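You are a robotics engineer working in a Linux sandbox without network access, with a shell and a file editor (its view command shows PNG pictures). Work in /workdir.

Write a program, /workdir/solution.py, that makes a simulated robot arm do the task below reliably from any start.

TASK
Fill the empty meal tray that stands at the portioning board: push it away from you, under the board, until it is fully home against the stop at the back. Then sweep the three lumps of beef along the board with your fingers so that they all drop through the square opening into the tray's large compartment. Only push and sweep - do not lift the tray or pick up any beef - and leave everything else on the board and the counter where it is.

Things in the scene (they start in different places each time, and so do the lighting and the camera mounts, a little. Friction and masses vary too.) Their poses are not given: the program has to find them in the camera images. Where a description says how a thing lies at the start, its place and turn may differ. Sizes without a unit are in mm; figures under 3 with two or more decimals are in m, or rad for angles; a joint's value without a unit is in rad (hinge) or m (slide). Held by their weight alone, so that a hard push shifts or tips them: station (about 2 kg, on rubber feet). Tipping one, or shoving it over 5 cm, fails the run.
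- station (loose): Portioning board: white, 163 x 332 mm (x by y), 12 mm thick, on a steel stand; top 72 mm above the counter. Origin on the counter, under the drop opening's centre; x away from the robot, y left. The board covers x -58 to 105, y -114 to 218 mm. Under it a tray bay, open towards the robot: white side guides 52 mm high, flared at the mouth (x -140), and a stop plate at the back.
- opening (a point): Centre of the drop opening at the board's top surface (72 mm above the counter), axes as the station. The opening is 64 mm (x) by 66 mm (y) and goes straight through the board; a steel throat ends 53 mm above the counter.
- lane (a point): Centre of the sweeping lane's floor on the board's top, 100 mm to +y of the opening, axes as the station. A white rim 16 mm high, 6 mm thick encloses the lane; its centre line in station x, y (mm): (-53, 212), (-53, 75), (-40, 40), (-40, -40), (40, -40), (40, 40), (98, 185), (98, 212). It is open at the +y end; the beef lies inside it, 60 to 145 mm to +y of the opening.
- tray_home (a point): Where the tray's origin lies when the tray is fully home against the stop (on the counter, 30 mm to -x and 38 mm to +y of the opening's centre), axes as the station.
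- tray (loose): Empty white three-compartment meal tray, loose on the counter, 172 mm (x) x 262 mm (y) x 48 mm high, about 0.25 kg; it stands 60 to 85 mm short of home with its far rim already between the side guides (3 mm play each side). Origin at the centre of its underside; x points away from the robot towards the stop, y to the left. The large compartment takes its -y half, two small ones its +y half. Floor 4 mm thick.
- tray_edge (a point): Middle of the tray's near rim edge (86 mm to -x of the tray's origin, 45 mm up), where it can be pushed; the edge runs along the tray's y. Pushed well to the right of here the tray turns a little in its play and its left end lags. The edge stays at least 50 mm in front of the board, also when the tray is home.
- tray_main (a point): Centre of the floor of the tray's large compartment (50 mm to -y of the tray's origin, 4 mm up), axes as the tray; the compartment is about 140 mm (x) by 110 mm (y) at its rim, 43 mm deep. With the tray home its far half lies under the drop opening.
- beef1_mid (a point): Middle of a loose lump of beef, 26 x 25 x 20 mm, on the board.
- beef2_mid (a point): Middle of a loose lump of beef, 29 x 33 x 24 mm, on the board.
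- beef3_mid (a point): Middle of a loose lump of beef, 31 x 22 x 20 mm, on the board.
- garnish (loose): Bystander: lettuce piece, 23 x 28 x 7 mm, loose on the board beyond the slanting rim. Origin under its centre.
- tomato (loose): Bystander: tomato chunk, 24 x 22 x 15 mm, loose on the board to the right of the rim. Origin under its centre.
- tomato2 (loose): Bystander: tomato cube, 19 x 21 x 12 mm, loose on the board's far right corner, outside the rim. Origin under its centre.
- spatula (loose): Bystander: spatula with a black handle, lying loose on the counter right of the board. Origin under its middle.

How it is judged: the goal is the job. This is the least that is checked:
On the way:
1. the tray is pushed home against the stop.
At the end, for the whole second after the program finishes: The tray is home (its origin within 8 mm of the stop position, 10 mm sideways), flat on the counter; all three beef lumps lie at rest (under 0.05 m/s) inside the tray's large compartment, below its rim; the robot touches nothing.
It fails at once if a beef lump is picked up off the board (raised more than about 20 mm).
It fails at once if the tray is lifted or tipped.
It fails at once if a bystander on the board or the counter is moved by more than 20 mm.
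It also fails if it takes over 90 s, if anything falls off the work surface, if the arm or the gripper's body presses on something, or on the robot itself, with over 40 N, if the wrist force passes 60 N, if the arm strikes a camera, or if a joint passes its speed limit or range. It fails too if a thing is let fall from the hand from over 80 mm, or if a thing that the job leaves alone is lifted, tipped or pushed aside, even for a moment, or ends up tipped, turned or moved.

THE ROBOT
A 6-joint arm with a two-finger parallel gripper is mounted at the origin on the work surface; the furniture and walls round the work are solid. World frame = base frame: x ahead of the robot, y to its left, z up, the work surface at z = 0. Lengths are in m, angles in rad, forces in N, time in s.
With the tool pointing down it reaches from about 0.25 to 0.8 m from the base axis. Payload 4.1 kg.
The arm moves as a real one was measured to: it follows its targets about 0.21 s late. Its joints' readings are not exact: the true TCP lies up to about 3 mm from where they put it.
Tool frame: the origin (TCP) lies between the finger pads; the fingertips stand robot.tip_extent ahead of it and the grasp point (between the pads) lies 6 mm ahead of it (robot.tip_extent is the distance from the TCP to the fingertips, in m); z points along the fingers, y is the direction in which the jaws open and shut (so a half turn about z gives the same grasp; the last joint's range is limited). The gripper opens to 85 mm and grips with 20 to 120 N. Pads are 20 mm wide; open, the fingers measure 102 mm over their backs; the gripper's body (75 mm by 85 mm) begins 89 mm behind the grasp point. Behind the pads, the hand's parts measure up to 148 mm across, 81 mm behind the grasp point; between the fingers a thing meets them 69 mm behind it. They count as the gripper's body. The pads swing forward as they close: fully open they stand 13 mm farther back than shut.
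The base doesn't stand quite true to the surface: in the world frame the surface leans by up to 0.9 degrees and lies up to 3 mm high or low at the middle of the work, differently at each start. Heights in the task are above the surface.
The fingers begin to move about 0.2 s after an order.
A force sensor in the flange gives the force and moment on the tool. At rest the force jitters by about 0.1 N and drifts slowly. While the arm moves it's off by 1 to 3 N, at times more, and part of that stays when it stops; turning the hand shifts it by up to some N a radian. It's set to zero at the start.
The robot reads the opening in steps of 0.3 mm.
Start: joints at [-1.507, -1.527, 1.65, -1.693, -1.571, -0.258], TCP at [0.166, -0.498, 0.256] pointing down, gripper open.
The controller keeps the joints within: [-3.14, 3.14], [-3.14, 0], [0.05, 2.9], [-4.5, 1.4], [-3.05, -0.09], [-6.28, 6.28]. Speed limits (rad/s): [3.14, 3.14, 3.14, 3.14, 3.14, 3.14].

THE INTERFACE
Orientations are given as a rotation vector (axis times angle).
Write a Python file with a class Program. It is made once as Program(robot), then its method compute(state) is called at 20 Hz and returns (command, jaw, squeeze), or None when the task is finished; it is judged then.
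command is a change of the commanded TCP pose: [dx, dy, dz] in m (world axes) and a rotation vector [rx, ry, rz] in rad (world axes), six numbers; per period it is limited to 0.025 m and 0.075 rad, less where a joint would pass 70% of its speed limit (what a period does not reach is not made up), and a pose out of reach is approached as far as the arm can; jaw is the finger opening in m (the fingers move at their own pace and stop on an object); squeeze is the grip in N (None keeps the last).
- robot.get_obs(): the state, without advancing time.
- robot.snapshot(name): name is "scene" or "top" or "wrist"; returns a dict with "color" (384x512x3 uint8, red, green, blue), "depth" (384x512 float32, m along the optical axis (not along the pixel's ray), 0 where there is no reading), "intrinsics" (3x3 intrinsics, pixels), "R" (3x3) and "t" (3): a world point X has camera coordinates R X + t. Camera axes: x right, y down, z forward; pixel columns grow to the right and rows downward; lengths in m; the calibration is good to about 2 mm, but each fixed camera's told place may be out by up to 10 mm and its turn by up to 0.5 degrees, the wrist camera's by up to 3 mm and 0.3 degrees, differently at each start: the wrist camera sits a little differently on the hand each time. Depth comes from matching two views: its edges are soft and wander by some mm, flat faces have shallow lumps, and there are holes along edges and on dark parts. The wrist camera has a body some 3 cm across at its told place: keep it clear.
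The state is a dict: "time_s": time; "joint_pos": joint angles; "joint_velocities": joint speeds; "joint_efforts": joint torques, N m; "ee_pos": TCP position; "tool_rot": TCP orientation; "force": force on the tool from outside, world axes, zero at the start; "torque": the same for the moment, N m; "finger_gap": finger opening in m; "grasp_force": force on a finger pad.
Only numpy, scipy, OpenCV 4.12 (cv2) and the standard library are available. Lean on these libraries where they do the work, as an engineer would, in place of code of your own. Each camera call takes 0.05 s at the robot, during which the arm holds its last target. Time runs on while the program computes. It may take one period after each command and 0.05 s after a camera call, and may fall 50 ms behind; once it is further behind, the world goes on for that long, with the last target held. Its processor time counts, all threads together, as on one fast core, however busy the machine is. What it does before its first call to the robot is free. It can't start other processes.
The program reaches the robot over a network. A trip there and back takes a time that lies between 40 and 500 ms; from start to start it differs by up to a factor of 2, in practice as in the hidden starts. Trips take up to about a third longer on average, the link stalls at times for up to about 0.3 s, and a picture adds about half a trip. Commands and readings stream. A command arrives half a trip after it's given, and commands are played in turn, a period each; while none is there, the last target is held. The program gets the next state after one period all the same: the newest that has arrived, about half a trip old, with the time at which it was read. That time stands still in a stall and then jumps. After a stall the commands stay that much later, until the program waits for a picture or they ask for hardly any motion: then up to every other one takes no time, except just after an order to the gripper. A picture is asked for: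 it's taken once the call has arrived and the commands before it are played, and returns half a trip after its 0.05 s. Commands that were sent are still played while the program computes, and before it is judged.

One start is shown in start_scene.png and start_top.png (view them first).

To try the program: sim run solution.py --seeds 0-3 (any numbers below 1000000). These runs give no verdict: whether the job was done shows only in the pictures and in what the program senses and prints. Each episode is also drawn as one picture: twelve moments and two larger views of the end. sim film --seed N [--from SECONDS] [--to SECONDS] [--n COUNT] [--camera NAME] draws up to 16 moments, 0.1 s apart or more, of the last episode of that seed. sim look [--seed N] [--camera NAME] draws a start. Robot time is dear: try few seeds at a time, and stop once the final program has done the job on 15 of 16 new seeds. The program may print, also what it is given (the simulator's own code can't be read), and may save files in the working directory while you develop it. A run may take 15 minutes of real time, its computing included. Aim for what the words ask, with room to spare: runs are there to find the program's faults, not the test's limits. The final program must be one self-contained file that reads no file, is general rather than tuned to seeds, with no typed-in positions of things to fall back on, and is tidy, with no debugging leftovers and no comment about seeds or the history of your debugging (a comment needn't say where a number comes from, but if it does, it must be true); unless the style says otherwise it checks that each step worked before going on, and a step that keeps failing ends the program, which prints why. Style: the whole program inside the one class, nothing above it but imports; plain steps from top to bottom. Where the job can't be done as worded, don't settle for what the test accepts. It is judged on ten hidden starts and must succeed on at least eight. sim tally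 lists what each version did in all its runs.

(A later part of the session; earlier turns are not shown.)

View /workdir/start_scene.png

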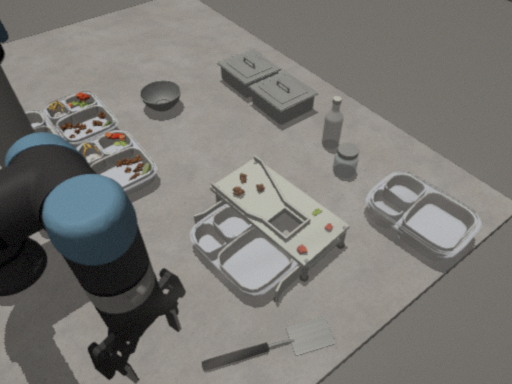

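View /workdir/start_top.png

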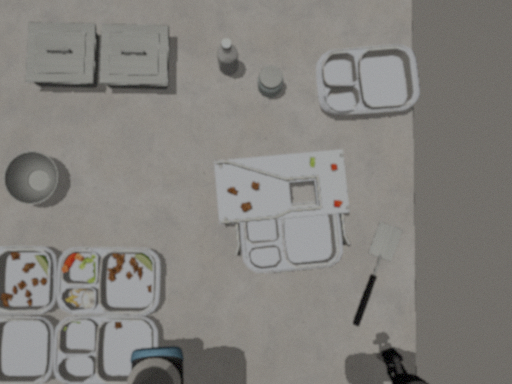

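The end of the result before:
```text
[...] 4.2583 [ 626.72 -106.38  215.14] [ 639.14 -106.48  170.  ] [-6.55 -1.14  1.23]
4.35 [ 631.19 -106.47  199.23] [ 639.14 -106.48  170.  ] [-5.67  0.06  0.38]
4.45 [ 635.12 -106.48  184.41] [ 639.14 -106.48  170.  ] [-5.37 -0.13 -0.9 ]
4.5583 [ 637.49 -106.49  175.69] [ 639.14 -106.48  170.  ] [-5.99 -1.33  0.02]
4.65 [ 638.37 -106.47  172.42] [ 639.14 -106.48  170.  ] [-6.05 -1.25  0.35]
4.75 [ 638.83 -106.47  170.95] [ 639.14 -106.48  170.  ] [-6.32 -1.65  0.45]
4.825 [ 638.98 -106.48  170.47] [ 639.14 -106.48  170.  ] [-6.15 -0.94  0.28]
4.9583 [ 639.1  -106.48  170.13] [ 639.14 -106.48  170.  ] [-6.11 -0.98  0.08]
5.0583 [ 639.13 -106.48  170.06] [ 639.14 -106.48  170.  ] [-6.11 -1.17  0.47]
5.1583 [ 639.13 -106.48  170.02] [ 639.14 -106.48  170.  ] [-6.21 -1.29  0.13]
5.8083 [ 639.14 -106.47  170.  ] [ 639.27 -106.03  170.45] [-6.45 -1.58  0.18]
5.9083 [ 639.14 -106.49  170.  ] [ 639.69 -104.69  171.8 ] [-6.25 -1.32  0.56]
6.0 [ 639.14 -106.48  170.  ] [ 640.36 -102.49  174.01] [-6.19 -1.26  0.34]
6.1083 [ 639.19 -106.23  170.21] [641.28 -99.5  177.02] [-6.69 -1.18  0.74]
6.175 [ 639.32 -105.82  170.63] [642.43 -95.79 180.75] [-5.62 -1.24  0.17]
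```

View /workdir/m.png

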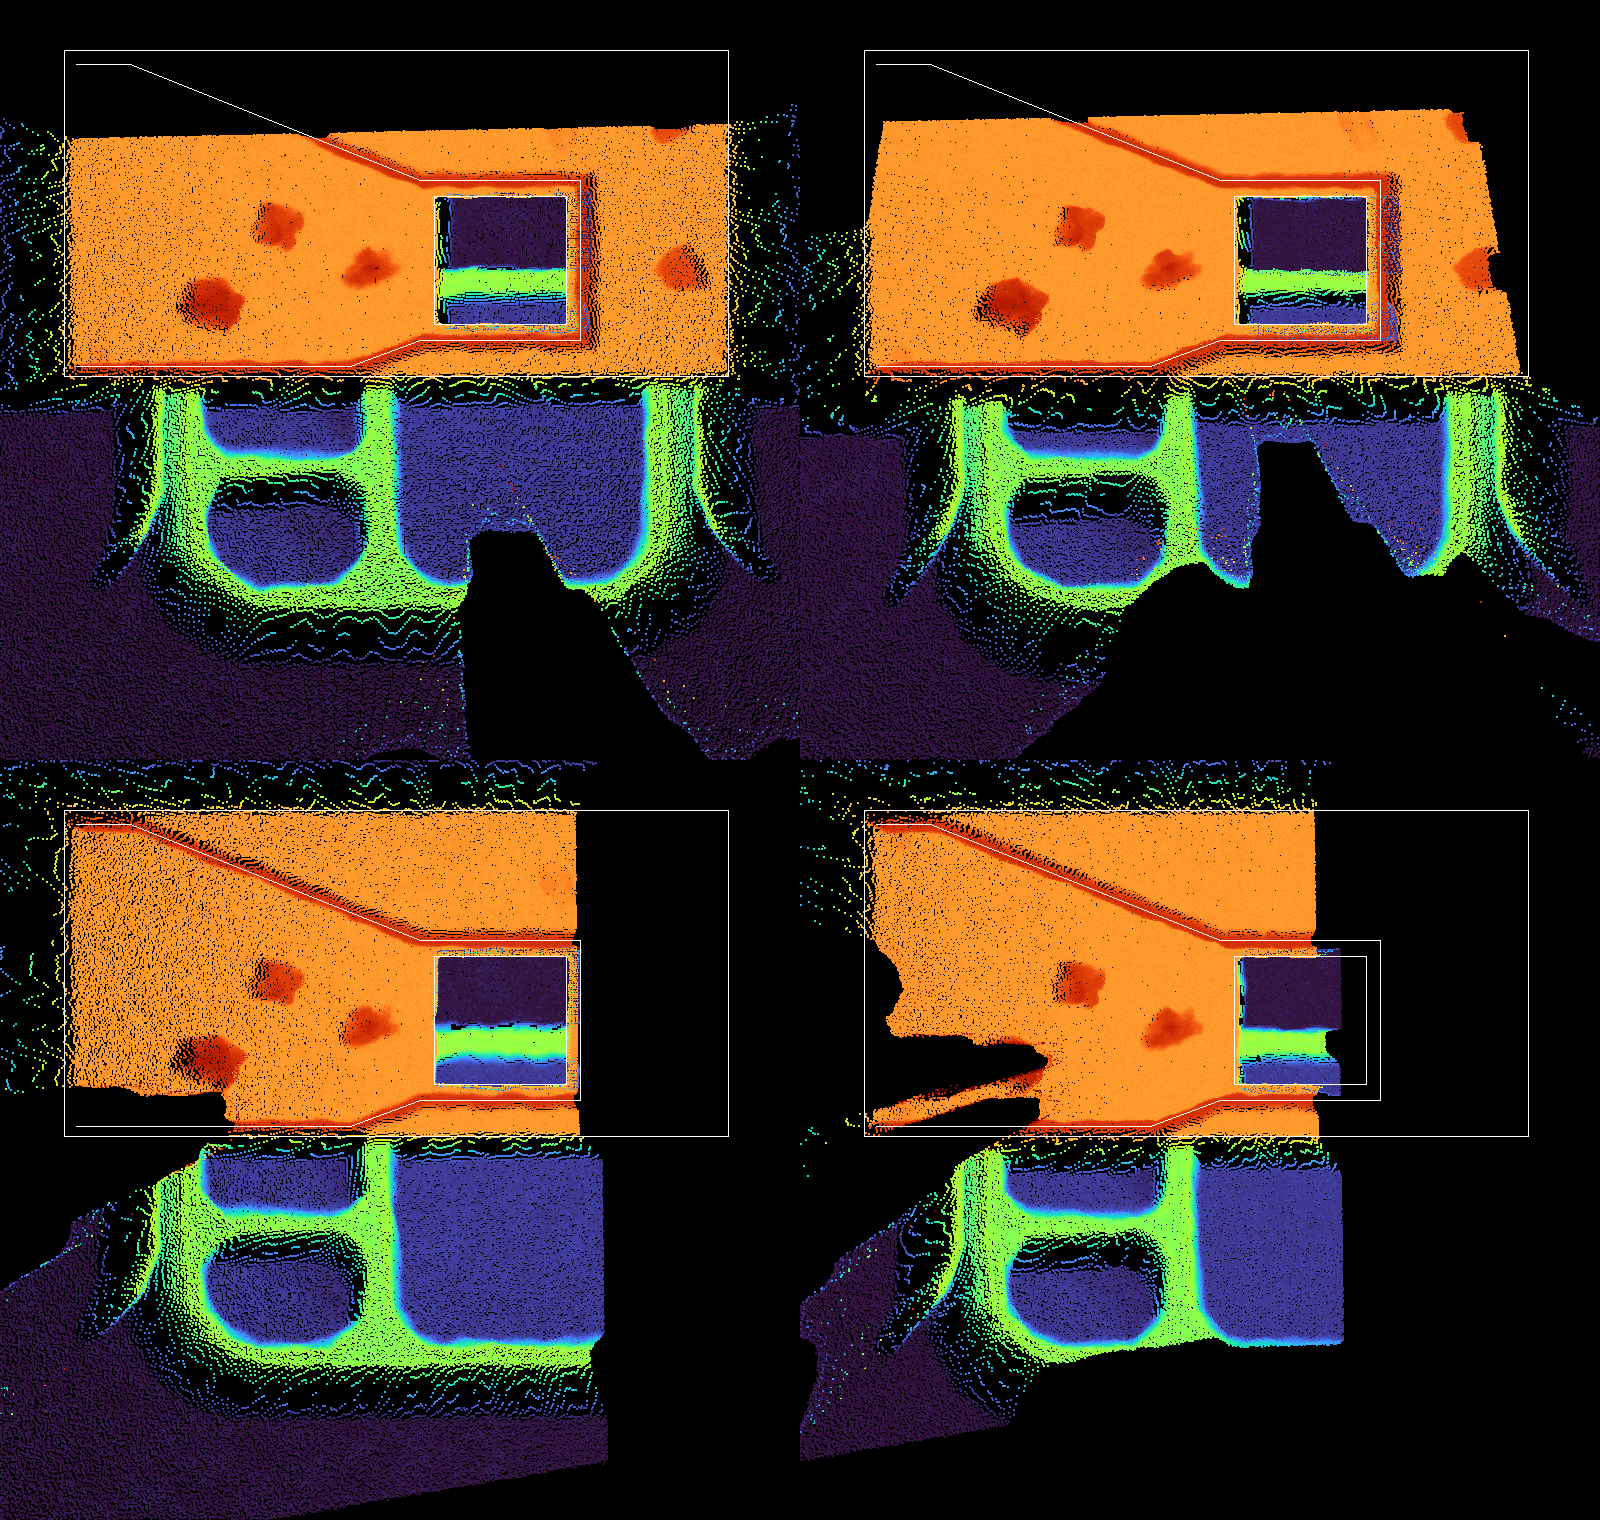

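```bash
cd /workdir; cat > solution.py <<'E'
import itertools

import cv2
import numpy as np
from scipy.cluster.vq import kmeans, vq
from scipy.optimize import least_squares
from scipy.spatial.transform import Rotation


class Program:
    """Push the meal tray home, then sweep the beef into it lump by lump.

    Lengths are in m. Points are in the station's frame unless called "world".
    """

    # The station, the tray and the beef.
    BOARD_SIZE = np.array([0.163, 0.332])
    BOARD_CENTRE = np.array([0.0235, 0.052])
    BOARD_TOP = 0.072
    RIM_TOP = 0.088
    RIM_HALF = 0.003
    RIM = np.array([(-53, 212), (-53, 75), (-40, 40), (-40, -40),
                    (40, -40), (40, 40), (98, 185), (98, 212)]) / 1000
    OPENING_HALF = np.array([0.032, 0.033])
    HOME_EDGE = np.array([-0.116, 0.038])   # middle of the tray's near edge at home
    TRAY_TOP = 0.048
    LUMPS = 3
    LUMP_RADIUS = 0.022                     # no single lump is larger

    # The hand points down, its jaws along x and its camera to -y.
    HAND = Rotation.from_euler("xz", [np.pi, -np.pi / 2])
    PAD_WIDTH = 0.020
    FINGER_THICKNESS = 0.008
    FORK_GAP = 0.010                        # slightly parted fingers keep a lump centred
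    VIEW = np.array([-0.050, 0.090, 0.215])  # fingertip position for wrist pictures
    TRAVEL_Z = 0.120
    PUSH_Z = 0.030
    SWEEP_Z = BOARD_TOP + 0.006

    PERIOD = 0.05
    LAST_STROKE_TIME = 75.0

    def __init__(self, robot):
        self.robot = robot
        self.state = robot.get_obs()
        self.target_pos = np.array(self.state["ee_pos"])
        self.target_rot = Rotation.from_rotvec(self.state["tool_rot"])
        self.jaw = 0.0
        self.origin = None                  # the station's pose in the world
        self.axes = None
        self.steps = self.run()

    def compute(self, state):
        self.state = state
        try:
            return next(self.steps), self.jaw, 20.0
        except StopIteration:
            return None
        except RuntimeError as reason:
            print(f"Stopped: {reason}.")
            return None

    # ------------------------------------------------------------------ the job

    def run(self):
        self.find_station()
        yield from self.push_tray_home()
        yield from self.sweep_beef()
        self.check_result()

    def find_station(self):
        """Place the station roughly: the board-sized slab in the top camera's picture."""
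        for _ in range(3):
            shot = self.robot.snapshot("top")
            world, valid = self.cloud(shot), shot["depth"] > 0
            slabs = valid & (abs(world[..., 2] - self.RIM_TOP - self.counter_height(world, valid))
                             < 0.028)
            slabs = cv2.medianBlur(slabs.astype(np.uint8), 3)
            slabs = cv2.morphologyEx(slabs, cv2.MORPH_OPEN, np.ones((7, 7), np.uint8))
            count, labels = cv2.connectedComponents(slabs)
            for label in range(1, count):
                outline = world[valid & (labels == label), :2].astype(np.float32)
                centre, size, angle = cv2.minAreaRect(outline)
                if np.all(abs(np.sort(size) - self.BOARD_SIZE) < 0.03):
                    self.axes = Rotation.from_euler("z", (angle + 45) % 90 - 45, degrees=True)
                    self.origin = np.r_[centre, 0] - self.axes.apply([*self.BOARD_CENTRE, 0])
                    return
        raise RuntimeError("the top camera does not show the portioning board")

    def push_tray_home(self):
        """Push the middle of the near rim with shut fingers and feel for the stop."""
        home_x, y = self.HOME_EDGE - [self.FINGER_THICKNESS, 0]
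        yield from self.look()
        for _ in range(3):
            start_x = home_x - self.tray_shortfall() - 0.015
            yield from self.move([start_x, y, self.TRAVEL_Z], 0.25)
            yield from self.settle()
            if not (yield from self.move([start_x, y, self.PUSH_Z], 0.07, force_limit=10)):
                if not (yield from self.move([home_x - 0.006, y, self.PUSH_Z], 0.035, force_limit=10)):
                    yield from self.move([home_x + 0.008, y, self.PUSH_Z], 0.002, force_limit=4)
            clear_x = self.fingertip()[0] - 0.012
            yield from self.move([clear_x, y, self.PUSH_Z], 0.05)
            yield from self.move([clear_x, y, self.TRAVEL_Z], 0.20)
            yield from self.look()
            shortfall = self.tray_shortfall()
            if shortfall < 0.004:
                return
        raise RuntimeError(f"the tray stays {shortfall * 1000:.0f} mm short of its stop")

    def sweep_beef(self):
        """Make one stroke at a time, and look again, until the lane is empty."""
        self.jaw = self.FORK_GAP
        drops, fruitless = [], 0
        lumps = self.lumps_in_lane()
        if not lumps:
            raise RuntimeError("no beef is to be seen in the lane")
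        while lumps:
            if fruitless >= 4 or self.state["time_s"] > self.LAST_STROKE_TIME:
                raise RuntimeError(f"{len(lumps)} lump(s) of beef would not go into the opening")
            path, turn, drop_x = self.plan_stroke(lumps, drops)
            yield from self.move([*path[0], self.TRAVEL_Z], 0.25, turn)
            yield from self.settle()
            if not (yield from self.move([*path[0], self.SWEEP_Z], 0.04, turn, force_limit=8)):
                stroke = np.c_[path, np.full(len(path), self.SWEEP_Z)]
                yield from self.move(stroke, 0.05, turn, force_limit=8)
            yield from self.move([*self.fingertip()[:2], self.TRAVEL_Z], 0.12, turn)
            yield from self.look()
            before, lumps = len(lumps), self.lumps_in_lane()
            if len(lumps) < before:
                drops.append(drop_x)
                fruitless = 0
            else:
                fruitless += 1

    def check_result(self):
        shortfall = self.tray_shortfall()
        if shortfall > 0.006:
            raise RuntimeError("the tray has left its stop")
        beef = self.beef_in_tray()
        if len(beef) == 0:
            raise RuntimeError("the lane is empty, but no beef is to be seen in the tray")
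        top = np.percentile(beef[:, 2], 98)
        if top > self.TRAY_TOP:
            raise RuntimeError("the beef is heaped above the tray's rim")
        print(f"Done: tray {shortfall * 1000:.1f} mm from home, lane empty, "
              f"beef {(self.TRAY_TOP - top) * 1000:.0f} mm below the tray's rim.")

    # ------------------------------------------------------------------ planning

    def plan_stroke(self, lumps, drops):
        """Choose a lump and a line to the opening; return finger path, hand turn and drop x.

        The fingers need room to come down behind the lump. The lump should miss the rim and
        the other lumps on its way, and fall beside the earlier ones rather than on them.
        """
        half = np.array([self.FORK_GAP / 2 + self.FINGER_THICKNESS, self.PAD_WIDTH / 2])
        options = []
        for index, drop_x in itertools.product(range(len(lumps)), np.linspace(-0.014, 0.014, 9)):
            lump = lumps[index]
            others = np.vstack([np.empty((0, 2))] + lumps[:index] + lumps[index + 1:])
            centre = lump.mean(axis=0)
            heading = np.arctan2(drop_x - centre[0], max(centre[1] - self.OPENING_HALF[1], 0.02))
            ahead = np.array([np.sin(heading), -np.cos(heading)])
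            across = np.array([np.cos(heading), np.sin(heading)])
            first = ((lump - centre) @ ahead).min() - half[1] - 0.008
            last = (min(0.028, centre[1] - 0.005) - centre[1]) / ahead[1]
            line = centre + np.linspace(first, last, 20)[:, None] * ahead
            in_front = others[(others - centre) @ ahead > first]
            passing = abs((in_front - centre) @ across).min(initial=1.0)
            for turn in (heading, heading / 2, 0.0):
                hand = Rotation.from_euler("z", turn).as_matrix()[:2, :2]
                corners = (half * [(1, 1), (1, -1), (-1, 1), (-1, -1)]) @ hand.T
                near, far = self.lane_walls(line[:, 1:] + corners[:, 1])
                path = line.copy()
                path[:, 0] = np.clip(line[:, 0], (near - corners[:, 0]).max(axis=1) + 0.005,
                                     (far - corners[:, 0]).min(axis=1) - 0.005)
                room = (abs((np.vstack(lumps) - path[0]) @ hand) - half).max(axis=1).min()
                cost = (30 * max(0.006 - room, 0)
                        + 3 * abs(path - line).max()
                        + 2 * max(0.020 - passing, 0)
                        + sum(max(0.028 - abs(drop_x - x), 0) ** 2 for x in drops) / 0.028
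                        + 0.02 * abs(heading - turn) + 0.02 * heading ** 2 + 0.05 * centre[1])
                if room > 0.002:
                    options.append((cost, path, turn, drop_x))
        if not options:
            raise RuntimeError("there is no room for the fingers behind any lump")
        return min(options, key=lambda option: option[0])[1:]

    def lane_walls(self, y):
        """The x of the rim's near and far inner faces at y."""
        near, far = self.RIM[3::-1], self.RIM[4:]
        return (np.interp(y, near[:, 1], near[:, 0]) + self.RIM_HALF,
                np.interp(y, far[:, 1], far[:, 0]) - self.RIM_HALF)

    # ------------------------------------------------------------------ seeing

    def look(self):
        """Take a wrist picture over the opening; keep its points, split by colour."""
        yield from self.move(self.VIEW, 0.30)
        yield from self.settle()
        for _ in range(3):
            shot = self.robot.snapshot("wrist")
            world, valid = self.cloud(shot), shot["depth"] > 0
            hsv = cv2.cvtColor(cv2.blur(shot["color"], (3, 3)), cv2.COLOR_RGB2HSV)
            brown = cv2.inRange(hsv, (3, 100, 12), (24, 255, 255))
            brown = cv2.morphologyEx(brown, cv2.MORPH_OPEN, np.ones((5, 5), np.uint8)) > 0
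            if self.fit_station(world[valid & ~brown][::3]):
                self.white = self.to_station(world[valid & ~brown])
                self.brown = self.to_station(world[valid & brown])
                return
        raise RuntimeError("the wrist camera does not show the board's rim where it should be")

    def fit_station(self, world):
        """Refine the station's pose: height and lean from the board, the rest from the rim."""
        for reach in (0.020, 0.008, 0.005):
            points = self.to_station(world)
            board = points[np.all(abs(points[:, :2] - self.BOARD_CENTRE) < self.BOARD_SIZE / 2, axis=1)
                           & (abs(points[:, 2] - self.BOARD_TOP) < reach)]
            if len(board) < 2000:
                return False
            slope_x, slope_y, height = self.fit_plane(board[::10], 0.001)
            self.shift_station([0, 0, height - self.BOARD_TOP], [slope_y, -slope_x, 0])

            points = self.to_station(world)
            rim = points[abs(points[:, 2] - self.RIM_TOP) < 0.005]
            rim = rim[self.rim_distance(np.zeros(3), rim) < reach + self.RIM_HALF]
            if len(rim) < 300:
                return False
            fit = least_squares(self.rim_distance, np.zeros(3), args=(rim,),
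                                loss="soft_l1", f_scale=0.004)
            self.shift_station([*fit.x[:2], 0], [0, 0, fit.x[2]])
        return np.median(fit.fun) < self.RIM_HALF

    def rim_distance(self, shift, points):
        """Distances from the points to the rim's centre line, were it shifted by (x, y, yaw)."""
        moved = Rotation.from_euler("z", -shift[2]).apply(points - [*shift[:2], 0])
        sides = np.diff(self.RIM, axis=0)
        offsets = moved[:, None, :2] - self.RIM[:-1]
        along = np.clip((offsets * sides).sum(axis=2) / (sides ** 2).sum(axis=1), 0, 1)
        return np.linalg.norm(offsets - along[..., None] * sides, axis=2).min(axis=1)

    def tray_shortfall(self):
        """How far the tray's near edge stands from its home position."""
        x, y, z = self.white.T
        on_rim = (abs(z - self.TRAY_TOP) < 0.006) & (abs(x - self.HOME_EDGE[0] + 0.04) < 0.065)
        edge = []
        for strip_y in self.HOME_EDGE[1] + np.linspace(-0.06, 0.06, 13):
            strip = x[on_rim & (abs(y - strip_y) < 0.005)]
            if len(strip) > 20:
                edge.append(np.sort(strip)[4])
        if len(edge) < 5:
            raise RuntimeError("the tray's near edge is not to be seen")
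        return self.HOME_EDGE[0] - np.median(edge)

    def lumps_in_lane(self):
        """The (x, y) points of each lump on the board: the fewest clusters of lump size."""
        x, y, z = self.brown.T
        near, far = self.lane_walls(y)
        beef = self.brown[(x > near - 0.006) & (x < far + 0.006)
                          & (y > self.RIM[:, 1].min()) & (y < self.RIM[:, 1].max())
                          & (z > self.BOARD_TOP) & (z < self.TRAVEL_Z), :2]
        if len(beef) < 100:
            return []
        for count in range(1, self.LUMPS + 1):
            centres, _ = kmeans(beef, count, iter=10, seed=0)
            labels, distances = vq(beef, centres)
            if np.percentile(distances, 99.5) < self.LUMP_RADIUS:
                break
        return [beef[labels == label] for label in range(len(centres))]

    def beef_in_tray(self):
        """The beef points seen through the opening, clear of its edges, or before the board."""
        x, y, z = self.brown.T
        through = np.all(abs(self.brown[:, :2]) < self.OPENING_HALF - 0.004, axis=1)
        board_edge = self.BOARD_CENTRE[0] - self.BOARD_SIZE[0] / 2
        before = (x > self.HOME_EDGE[0]) & (x < board_edge - 0.008) & (abs(y) < 0.07)
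        return self.brown[(through | before) & (z < self.BOARD_TOP)]

    def counter_height(self, world, valid):
        """The counter's world height under every pixel."""
        plane = self.fit_plane(world[valid & (abs(world[..., 2]) < 0.035)][::50], 0.003)
        return world[..., :2] @ plane[:2] + plane[2]

    @staticmethod
    def fit_plane(points, noise):
        """Robust fit of z = a x + b y + c; returns (a, b, c)."""
        basis = np.c_[points[:, :2], np.ones(len(points))]
        return least_squares(lambda plane: basis @ plane - points[:, 2],
                             [0, 0, np.median(points[:, 2])], loss="cauchy", f_scale=noise).x

    @staticmethod
    def cloud(shot):
        """The world point of every pixel."""
        rows, columns = np.indices(shot["depth"].shape)
        rays = np.dstack([columns, rows, np.ones(rows.shape)]) @ np.linalg.inv(shot["intrinsics"]).T
        return (rays * shot["depth"][..., None] - shot["t"]) @ shot["R"]

    def to_station(self, world):
        return (world - self.origin) @ self.axes.as_matrix()

    def shift_station(self, offset, turn):
        self.origin = self.origin + self.axes.apply(offset)
        self.axes = self.axes * Rotation.from_rotvec(turn)

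    # ------------------------------------------------------------------ moving

    def move(self, waypoints, speed, turn=0.0, force_limit=None):
        """Lead the fingertips through the waypoints, turning the hand to `turn` about z.

        With a force limit the move waits for the arm to arrive; should the force change by
        more than the limit, it returns to where that was felt and reports True.
        """
        rotation = self.axes * Rotation.from_euler("z", turn) * self.HAND
        goals = self.origin + self.axes.apply(np.atleast_2d(waypoints) + [0, 0, self.robot.tip_extent])
        route = np.vstack([self.target_pos, goals])
        lengths = np.r_[0, np.cumsum(np.linalg.norm(np.diff(route, axis=0), axis=1))]
        swing = (rotation * self.target_rot.inv()).as_rotvec()
        periods = int(max(lengths[-1] / speed, np.linalg.norm(swing) / 0.8) / self.PERIOD) + 1
        shares = np.convolve(np.ones(periods), np.ones(6)) / (6 * periods)  # trapezoid of speed
        free_force = np.array(self.state["force"])
        if force_limit is not None:
            shares = np.r_[shares, np.zeros(60)]

        for share, progress in zip(shares, np.cumsum(shares)):
            if force_limit is not None:
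                if np.linalg.norm(self.state["force"] - free_force) > force_limit:
                    for position in np.linspace(self.target_pos, self.state["ee_pos"], 6)[1:]:
                        yield self.command(position)
                    return True
                if share == 0 and self.arrived():
                    break
            position = [np.interp(progress * lengths[-1], lengths, axis) for axis in route.T]
            yield self.command(position, swing * share)
        return False

    def settle(self):
        for _ in range(80):
            if self.arrived():
                return
            yield self.command(self.target_pos)
        raise RuntimeError("the arm does not reach its target")

    def arrived(self):
        return np.linalg.norm(self.state["ee_pos"] - self.target_pos) < 0.0005

    def fingertip(self):
        """The commanded position of the fingertips."""
        return self.to_station(self.target_pos) - [0, 0, self.robot.tip_extent]

    def command(self, position, swing=(0.0, 0.0, 0.0)):
        """The command that takes the TCP target to a world position and turns it by `swing`."""
        step = position - self.target_pos
        self.target_pos = np.array(position)
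        self.target_rot = Rotation.from_rotvec(swing) * self.target_rot
        return np.r_[step, swing]
E
cat > dbg_tail.py <<'E'

import pickle
Base=Program
class Program(Base):
    def __init__(s,r):
        np.set_printoptions(precision=1,suppress=True,linewidth=150)
        s.log=[];s.shots=[];s.tag=None
        class W:
            tip_extent=r.tip_extent
            get_obs=staticmethod(r.get_obs)
            @staticmethod
            def snapshot(n):
                x=r.snapshot(n);s.shots.append(x);return x
        super().__init__(W)
    def compute(s,st):
        c=super().compute(st)
        if s.origin is not None:
            s.log.append(np.r_[st['time_s'],s.fingertip()*1e3,s.to_station(st['ee_pos'])*1e3-[0,0,25],s.axes.inv().apply(st['force']),st['finger_gap']*1e3])
        if c is None:
            pickle.dump(dict(log=np.array(s.log),shots=s.shots),open(f'd/r_{s.tag}.pkl','wb'));print('tag',s.tag)
        return c
    def look(s):
        yield from super().look()
        s.tag=s.tag or '%d'%(s.origin[0]*1e4)
        b=s.beef_in_tray()
        print('look t=%.1f'%s.state['time_s'],s.origin*1e3,np.degrees(s.axes.as_rotvec()),'short %.1f'%(s.tray_shortfall()*1e3),[(l.mean(0)*1e3).round().tolist() for l in s.lumps_in_lane()],len(b),np.percentile(b[:,2],[50,98])*1e3 if len(b) else '')
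    def plan_stroke(s,l,d):
        r=super().plan_stroke(l,d);print('  plan',r[0][0]*1e3,r[0][-1]*1e3,'turn %.0f drop %.0f'%(np.degrees(r[1]),r[2]*1e3));return r
    def move(s,w,v,turn=0.,force_limit=None):
        n=len(s.log)
        r=yield from super().move(w,v,turn,force_limit)
        if force_limit:
            L=np.array(s.log[n:]);print('    guarded',v,r,'t=%.1f'%s.state['time_s'],s.fingertip()*1e3,'dF %.1f'%np.linalg.norm(L[:,7:10]-L[0,7:10],axis=1).max())
        return r
E
cat solution.py dbg_tail.py > dev.py; sim run dev.py --seeds 0-1
```

```text
seed 0: ran (45.53 s, 0.05 s of it while the program computed)
  peaks (forces smoothed over 0.04 s; joint_speed as a share of its limit): {'wrist_N': 8.09, 'joint_speed': 0.28}
  printed:
    look t=2.8 [ 563.5 -223.6    6.1] [ 0.7 -0.3 -7. ] short 63.4 [[30.0, 194.0], [-19.0, 84.0], [27.0, 121.0]] 0 
        guarded 0.07 False t=6.8 [-202.4   38.    30. ] dF 1.4
        guarded 0.035 False t=9.6 [-130.   38.   30.] dF 1.6
        guarded 0.002 True t=13.6 [-123.9   38.1   29.9] dF 8.3
    look t=16.2 [ 563.6 -223.7    6.1] [ 0.7 -0.3 -7. ] short -2.1 [[30.0, 194.0], [27.0, 122.0], [-19.0, 84.0]] 0 
      plan [-22.3 114.2] [-13.5  28. ] turn 6 drop -14
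        guarded 0.04 False t=19.6 [-22.3 114.2  78. ] dF 1.5
        guarded 0.05 False t=22.1 [-13.5  28.   78. ] dF 1.6
    look t=24.3 [ 563.6 -223.7    6.1] [ 0.7 -0.3 -6.9] short -1.9 [[27.0, 122.0], [30.0, 194.0]] 261 [17.  20.9]
      plan [ 32.  154.4] [13.3 28. ] turn -8 drop 14
        guarded 0.04 False t=28.0 [ 32.  154.4  78. ] dF 1.3
        guarded 0.05 False t=31.5 [13.3 28.  78. ] dF 2.2
    look t=33.6 [ 563.6 -223.5    6.1] [ 0.7 -0.3 -7. ] short -1.9 [[30.0, 194.0]] 273 [17.8 20.6]
      plan [ 35.5 222.9] [-0.9 28. ] turn -11 drop 0
        guarded 0.04 False t=37.2 [ 35.5 222.9  78. ] dF 1.5
        guarded 0.05 False t=41.9 [-0.9 28.  78. ] dF 2.1
    look t=43.8 [ 563.5 -223.6    6.1] [ 0.7 -0.3 -7. ] short -1.6 [] 237 [17.3 21.2]
    Done: tray -1.6 mm from home, lane empty, beef 27 mm below the tray's rim.
    tag 5635
seed 1: ran (43.45 s)
  peaks (forces smoothed over 0.04 s; joint_speed as a share of its limit): {'wrist_N': 8.33, 'joint_speed': 0.25}
  printed:
    look t=3.4 [676.9 -73.    1. ] [0.2 0.6 5.7] short 75.9 [[-21.0, 166.0], [15.0, 121.0], [0.0, 72.0]] 0 
        guarded 0.07 False t=7.4 [-214.9   38.    30. ] dF 2.0
        guarded 0.035 False t=10.5 [-130.   38.   30.] dF 1.8
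        guarded 0.002 True t=13.4 [-125.8   38.1   29.9] dF 7.3
    look t=16.1 [677.2 -73.8   1. ] [0.3 0.6 5.8] short -2.3 [[15.0, 122.0], [-21.0, 167.0], [0.0, 73.0]] 0 
      plan [ -9.5 101. ] [15.7 28. ] turn 19 drop 14
        guarded 0.04 False t=19.3 [ -9.5 101.   78. ] dF 1.0
        guarded 0.05 False t=21.6 [15.7 28.  78. ] dF 1.9
    look t=23.5 [677.4 -73.8   1. ] [0.2 0.6 5.9] short -1.8 [[15.0, 122.0], [-21.0, 167.0]] 0 
      plan [ 25.7 154.1] [-15.6  28. ] turn -18 drop -14
        guarded 0.04 False t=26.9 [ 25.7 154.1  78. ] dF 1.6
        guarded 0.05 False t=30.4 [-15.6  28.   78. ] dF 1.4
    look t=32.3 [677.2 -73.9   0.9] [0.3 0.6 5.7] short -1.9 [[-21.0, 167.0]] 40 [19.  20.8]
      plan [-26.4 200.5] [ 0.8 28. ] turn 9 drop 0
        guarded 0.04 False t=35.7 [-26.4 200.5  78. ] dF 1.6
        guarded 0.05 False t=39.9 [ 0.8 28.  78. ] dF 1.8
    look t=41.8 [677.4 -73.8   1. ] [0.2 0.6 5.9] short -1.8 [] 24 [18.1 19.5]
    Done: tray -1.8 mm from home, lane empty, beef 28 mm below the tray's rim.
    tag 6769
seed 0 drawn, picture: /workdir/pics/film_4_0.png
seed 1 drawn, picture: /workdir/pics/film_4_1.png
2 run
```

```bash
cd /workdir; cat > v3.py <<'E'
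import numpy as np,pickle,cv2,sys
np.set_printoptions(precision=2,suppress=True,linewidth=160)
rows=[]
for t in sys.argv[1:]:
    d=pickle.load(open(f'd/r_{t}.pkl','rb'))
    rows.append(np.hstack([s['color'][...,::-1] for s in d['shots'][-4:]]))
cv2.imwrite('m.png',np.vstack(rows))
L=d['log'];print(L[(L[:,0]>11.8)&(L[:,0]<14.5)])
E
python3 v3.py 5635 6769
```

View /workdir/m.png

View /workdir/pics/film_4_0.png

```text
[[  11.84 -127.45   38.     30.   -128.34   38.06   29.96   -2.71   -0.48    0.92   -0.  ]
 [  11.89 -127.35   38.     30.   -128.24   38.06   29.96   -2.2    -0.13    0.63   -0.  ]
 [  11.93 -127.25   38.     30.   -128.16   38.07   29.96   -2.42   -0.23    0.68   -0.  ]
 [  11.99 -127.15   38.     30.   -128.04   38.07   29.96   -2.15   -0.63    0.93   -0.  ]
 [  12.04 -127.05   38.     30.   -127.94   38.06   29.97   -2.06   -0.39    0.77   -0.  ]
 [  12.08 -126.95   38.     30.   -127.85   38.07   29.97   -2.39   -0.47    0.55   -0.  ]
 [  12.13 -126.85   38.     30.   -127.75   38.07   29.97   -2.83   -0.23    0.62   -0.  ]
 [  12.18 -126.75   38.     30.   -127.66   38.06   29.97   -2.59   -0.2     0.62   -0.  ]
 [  12.24 -126.65   38.     30.   -127.54   38.07   29.96   -2.58   -0.16    1.14   -0.  ]
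 [  12.29 -126.55   38.     30.   -127.44   38.06   29.97   -2.4     0.04    1.19   -0.  ]
 [  12.34 -126.45   38.     30.   -127.33   38.06   29.98   -2.6    -0.3     0.68   -0.  ]
 [  12.38 -126.35   38.     30.   -127.25   38.06   29.98   -2.65   -0.27    0.75   -0.  ]
 [  12.43 -126.25   38.     30.   -127.17   38.06   29.97   -2.79   -0.08    1.15   -0.  ]
 [  12.49 -126.15   38.     30.   -127.04   38.06   29.97   -2.72    0.07    1.46   -0.  ]
 [  12.53 -126.05   38.     30.   -126.95   38.06   29.98   -2.93   -0.03    1.02   -0.  ]
 [  12.58 -125.95   38.     30.   -126.86   38.07   29.96   -2.66    0.3     0.85   -0.  ]
 [  12.64 -125.85   38.     30.   -126.74   38.06   29.97   -3.1     0.19    1.3    -0.  ]
 [  12.69 -125.75   38.     30.   -126.64   38.07   29.97   -3.04    0.58    1.77   -0.  ]
 [  12.74 -125.65   38.     30.   -126.55   38.07   29.96   -3.11   -0.01    1.58   -0.  ]
 [  12.79 -125.55   38.     30.   -126.45   38.06   29.97   -3.14    0.53    1.39   -0.  ]
 [  12.83 -125.45   38.     30.   -126.37   38.06   29.97   -3.13    0.19    1.16   -0.  ]
 [  12.89 -125.35   38.     30.   -126.25   38.06   29.97   -2.87    0.16    1.07   -0.  ]
 [  12.93 -125.25   38.     30.   -126.18   38.08   29.96   -3.16    0.56    1.21   -0.  ]
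 [  12.99 -125.15   38.     30.   -126.07   38.08   29.95   -3.08    0.34    1.57   -0.  ]
 [  13.04 -125.05   38.     30.   -125.99   38.08   29.95   -3.88    0.39    1.81   -0.  ]
 [  13.09 -124.95   38.     30.   -125.94   38.07   29.94   -4.11    0.66    1.82   -0.  ]
 [  13.14 -124.85   38.     30.   -125.87   38.06   29.94   -5.04    0.42    2.82   -0.  ]
 [  13.18 -125.05   38.02   29.98 -125.83   38.08   29.92   -5.5     0.54    2.78   -0.  ]
 [  13.24 -125.24   38.03   29.97 -125.76   38.07   29.91   -6.29    0.2     3.42   -0.  ]
 [  13.28 -125.44   38.05   29.95 -125.71   38.07   29.91   -6.62    0.77    3.69   -0.  ]
 [  13.34 -125.64   38.06   29.93 -125.65   38.07   29.9    -7.38    1.04    4.25   -0.  ]
 [  13.39 -125.83   38.08   29.92 -125.59   38.08   29.9    -8.09    0.8     4.4    -0.  ]
 [  13.44 -126.23   38.07   29.92 -125.57   38.07   29.88   -8.63    0.52    4.71   -0.  ]
 [  13.49 -127.03   38.07   29.92 -125.57   38.07   29.89   -8.26    0.75    4.73   -0.  ]
 [  13.55 -128.23   38.06   29.93 -125.62   38.06   29.88   -7.65    0.52    4.45   -0.  ]
 [  13.57 -129.83   38.05   29.94 -125.65   38.05   29.89   -7.47    0.36    4.48   -0.  ]
 [  13.64 -131.83   38.04   29.96 -125.76   38.02   29.89   -6.2     0.05    3.37   -0.  ]
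 [  13.68 -133.83   38.03   29.97 -125.82   38.04   29.91   -5.59   -0.19    3.22   -0.  ]
 [  13.73 -135.43   38.02   29.98 -125.99   38.05   29.92   -3.54    0.05    2.03   -0.  ]
 [  13.78 -136.63   38.01   29.99 -126.28   38.05   29.96   -1.11   -0.26   -0.03   -0.  ]
 [  13.84 -137.43   38.     30.   -127.01   38.05   29.96   -0.77   -0.31   -0.73    0.  ]
 [  13.89 -137.83   38.     30.   -128.06   38.07   29.91   -0.74   -0.55   -0.6     0.  ]
 [  13.93 -137.83   38.     31.5  -129.13   38.06   29.91   -0.83    0.01   -0.17    0.  ]
 [  13.99 -137.83   38.     34.5  -130.83   38.03   29.95    0.09   -0.51    0.12    0.  ]
 [  14.03 -137.83   38.     39.   -131.84   38.02   29.96   -0.43   -0.78   -0.34    0.  ]
 [  14.09 -137.83   38.     45.   -133.75   38.02   29.98   -0.69   -0.17    0.4     0.  ]
 [  14.14 -137.83   38.     52.5  -134.96   38.01   29.99   -0.91   -0.24    0.14    0.  ]
 [  14.18 -137.83   38.     61.5  -135.72   38.     30.15    0.4    -0.77    0.51    0.  ]
 [  14.24 -137.83   38.     70.5  -136.62   38.04   30.79   -0.49    0.02   -0.09    0.  ]
 [  14.29 -137.83   38.     79.5  -137.1    38.03   32.22   -0.79    0.35   -0.28    0.  ]
 [  14.34 -137.83   38.     88.5  -137.41   38.05   34.67   -1.39   -0.29   -0.47    0.  ]
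 [  14.4  -137.83   38.     97.5  -137.62   38.03   39.04   -1.01   -0.03   -0.6     0.  ]
 [  14.44 -137.83   38.    105.   -137.68   38.02   43.25   -1.5     0.18   -2.18    0.  ]
 [  14.49 -137.83   38.    111.   -137.67   37.98   49.41   -0.88    0.53   -1.03    0.  ]]
```

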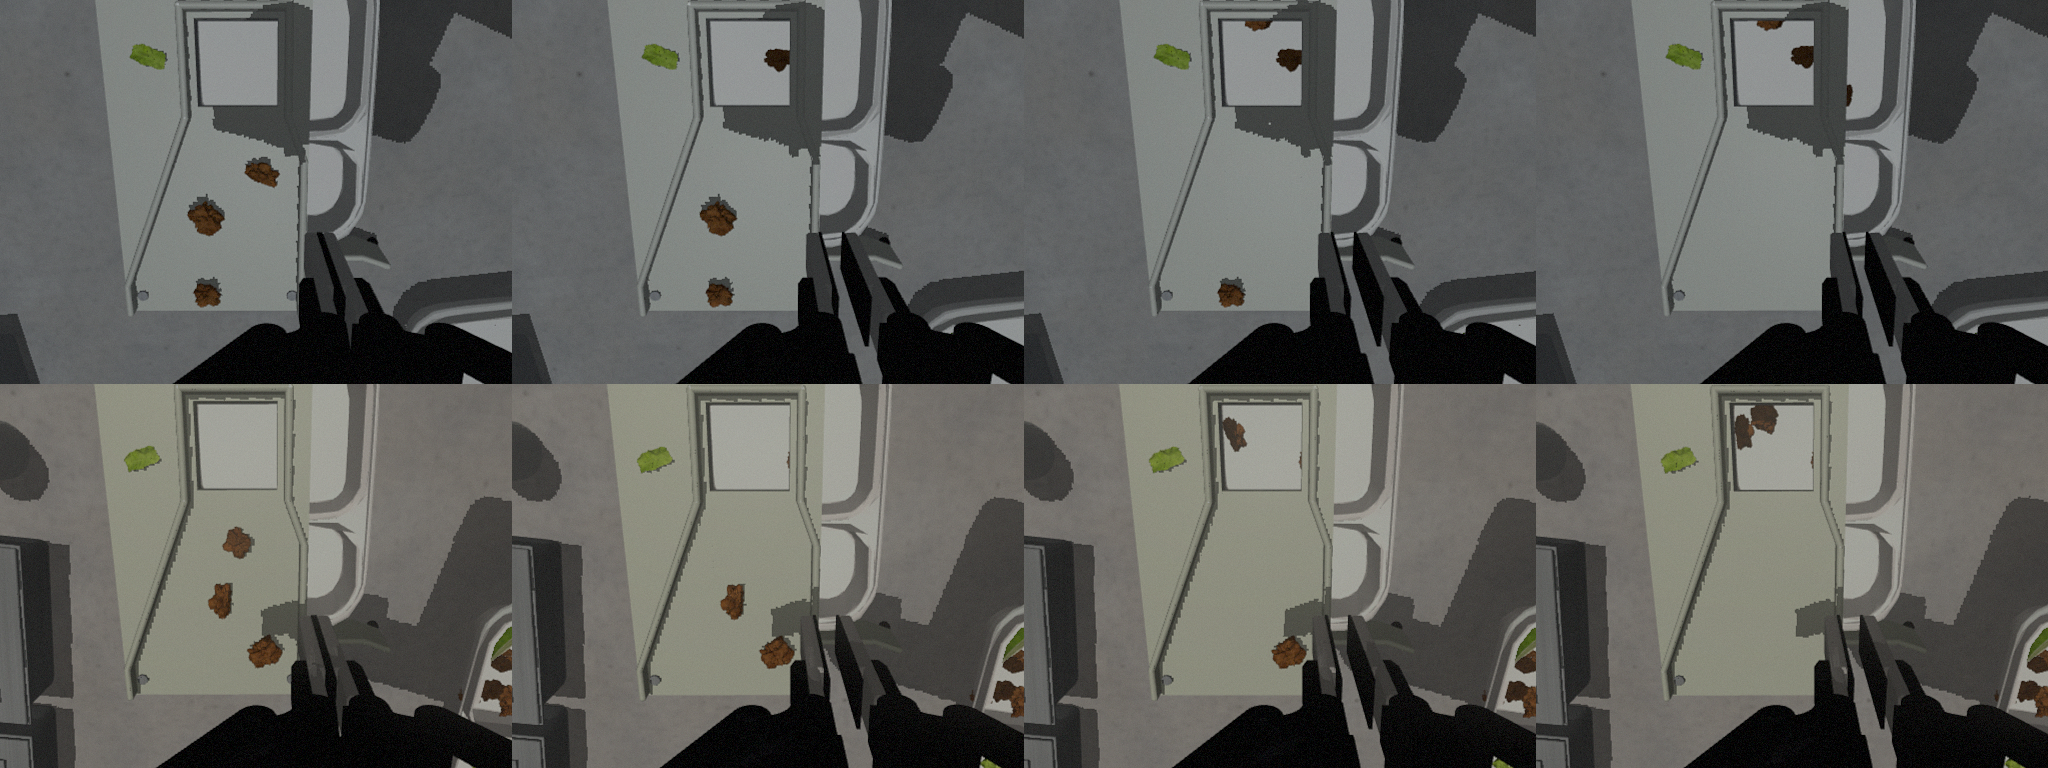

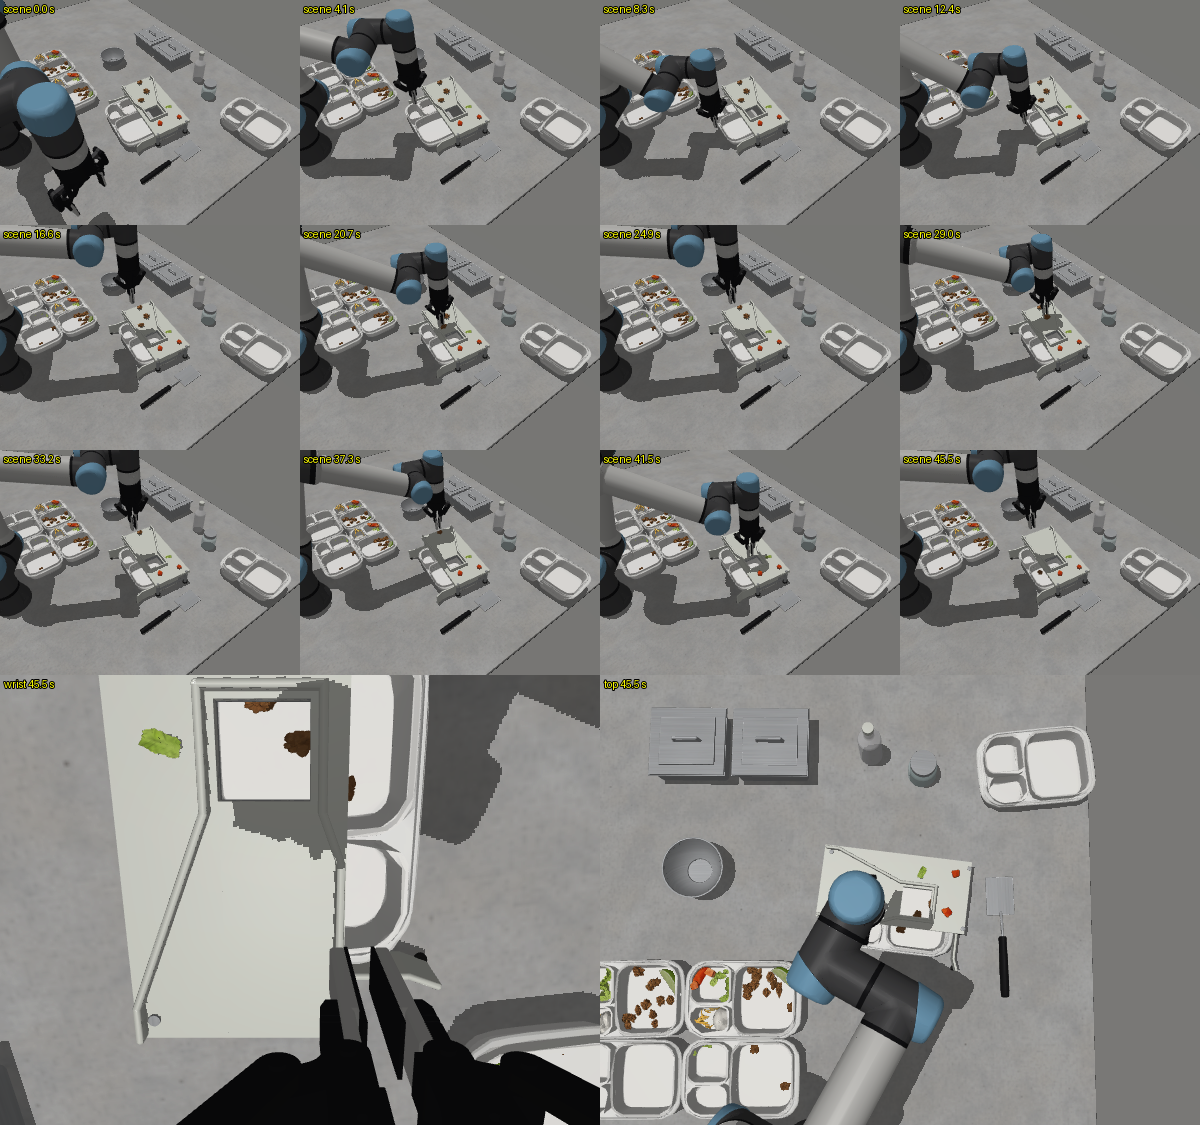

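```bash
cd /workdir; cat > v4.py <<'E'
import numpy as np,pickle,cv2,glob
from solution import Program
np.set_printoptions(precision=2,suppress=True,linewidth=160)
S=[pickle.load(open(f'd/r_{t}.pkl','rb'))['shots'][i] for t,i in((5635,3),(6769,2),(6769,-1))]+[pickle.load(open(glob.glob('d/p1_*')[0],'rb'))['v'][2][0]]
rows=[]
for s in S:
    c=cv2.blur(s['color'],(3,3)).astype('f4')+3
    r=c[...,0]/c[...,1];r/=np.median(r)
    m=cv2.morphologyEx((r>1.15).astype('u1'),cv2.MORPH_OPEN,np.ones((5,5)))
    n,l,st,ce=cv2.connectedComponentsWithStats(m);hsv=cv2.cvtColor(s['color'],cv2.COLOR_RGB2HSV)
    for i in range(1,n):
        if ce[i][0]<350:print(ce[i],st[i,4],np.percentile(r[l==i],[10,50,90]),np.median(hsv[l==i],0))
    print('bg',np.percentile(r[(cv2.dilate(m,np.ones((9,9)))==0)&(c[...,1]>25)],[1,99,99.8]))
    rows.append(np.vstack([s['color'][...,::-1],cv2.applyColorMap(np.clip((r-.8)*255,0,255).astype('u1'),cv2.COLORMAP_TURBO)]))
cv2.imwrite('m.png',np.hstack(rows))
P=Program.cloud(S[0]);print(P[288:304:2,136:152:2,2]*1e3)
E
python3 v4.py
```

View /workdir/m.png

```text
[265.56  58.45] 371 [1.37 1.56 1.68] [ 14. 187.  37.]
[205.81 218.57] 755 [1.35 1.55 1.63] [ 14. 174.  66.]
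[206.34 294.96] 446 [1.37 1.56 1.64] [ 14. 174.  65.]
bg [0.97 1.03 1.03]
[236.85 158.38] 521 [1.26 1.34 1.39] [ 13. 129.  86.]
[220.74 216.34] 540 [1.3  1.48 1.52] [ 14. 163.  80.]
[264.24 268.3 ] 680 [1.34 1.52 1.56] [ 14. 171.  80.]
bg [0.96 1.03 1.04]
[226.76  34.38] 356 [1.17 1.2  1.29] [14. 90. 66.]
[209.56  41.52] 132 [1.17 1.21 1.34] [14.  98.5 64. ]
[204.89  57.87] 47 [1.17 1.18 1.21] [14. 85. 63.]
bg [0.96 1.03 1.05]
[264.76 142.21] 639 [1.31 1.55 1.62] [ 15. 180.  70.]
[237.2  197.31] 576 [1.31 1.56 1.63] [ 14.  179.5  71. ]
[283.32 236.42] 774 [1.35 1.56 1.65] [ 14. 180.  67.]
[190. 382.] 15 [1.22 1.27 1.68] [ 10. 113.   6.]
bg [0.96 1.04 1.05]
[[ 84.77  80.89  79.98  80.69  80.28  80.71  81.43  79.69]
 [ 85.54  80.55  81.33  81.75  81.46  81.3   82.15  81.99]
 [ 85.58  81.62  81.53 410.56  81.78  82.63  82.03  80.07]
 [ 85.4   81.82  82.21  83.92  82.65  81.46  80.39  81.05]
 [ 87.24  81.92  83.63  84.3   82.86  82.1   82.    81.3 ]
 [ 87.09  82.25  83.12  83.34  83.4   81.46  79.83  81.17]
 [ 87.08  82.42  81.33  82.2   81.77  80.6   80.41  79.72]
 [ 88.66  83.51  80.8   81.63  82.09  80.54  80.1   80.49]]
```

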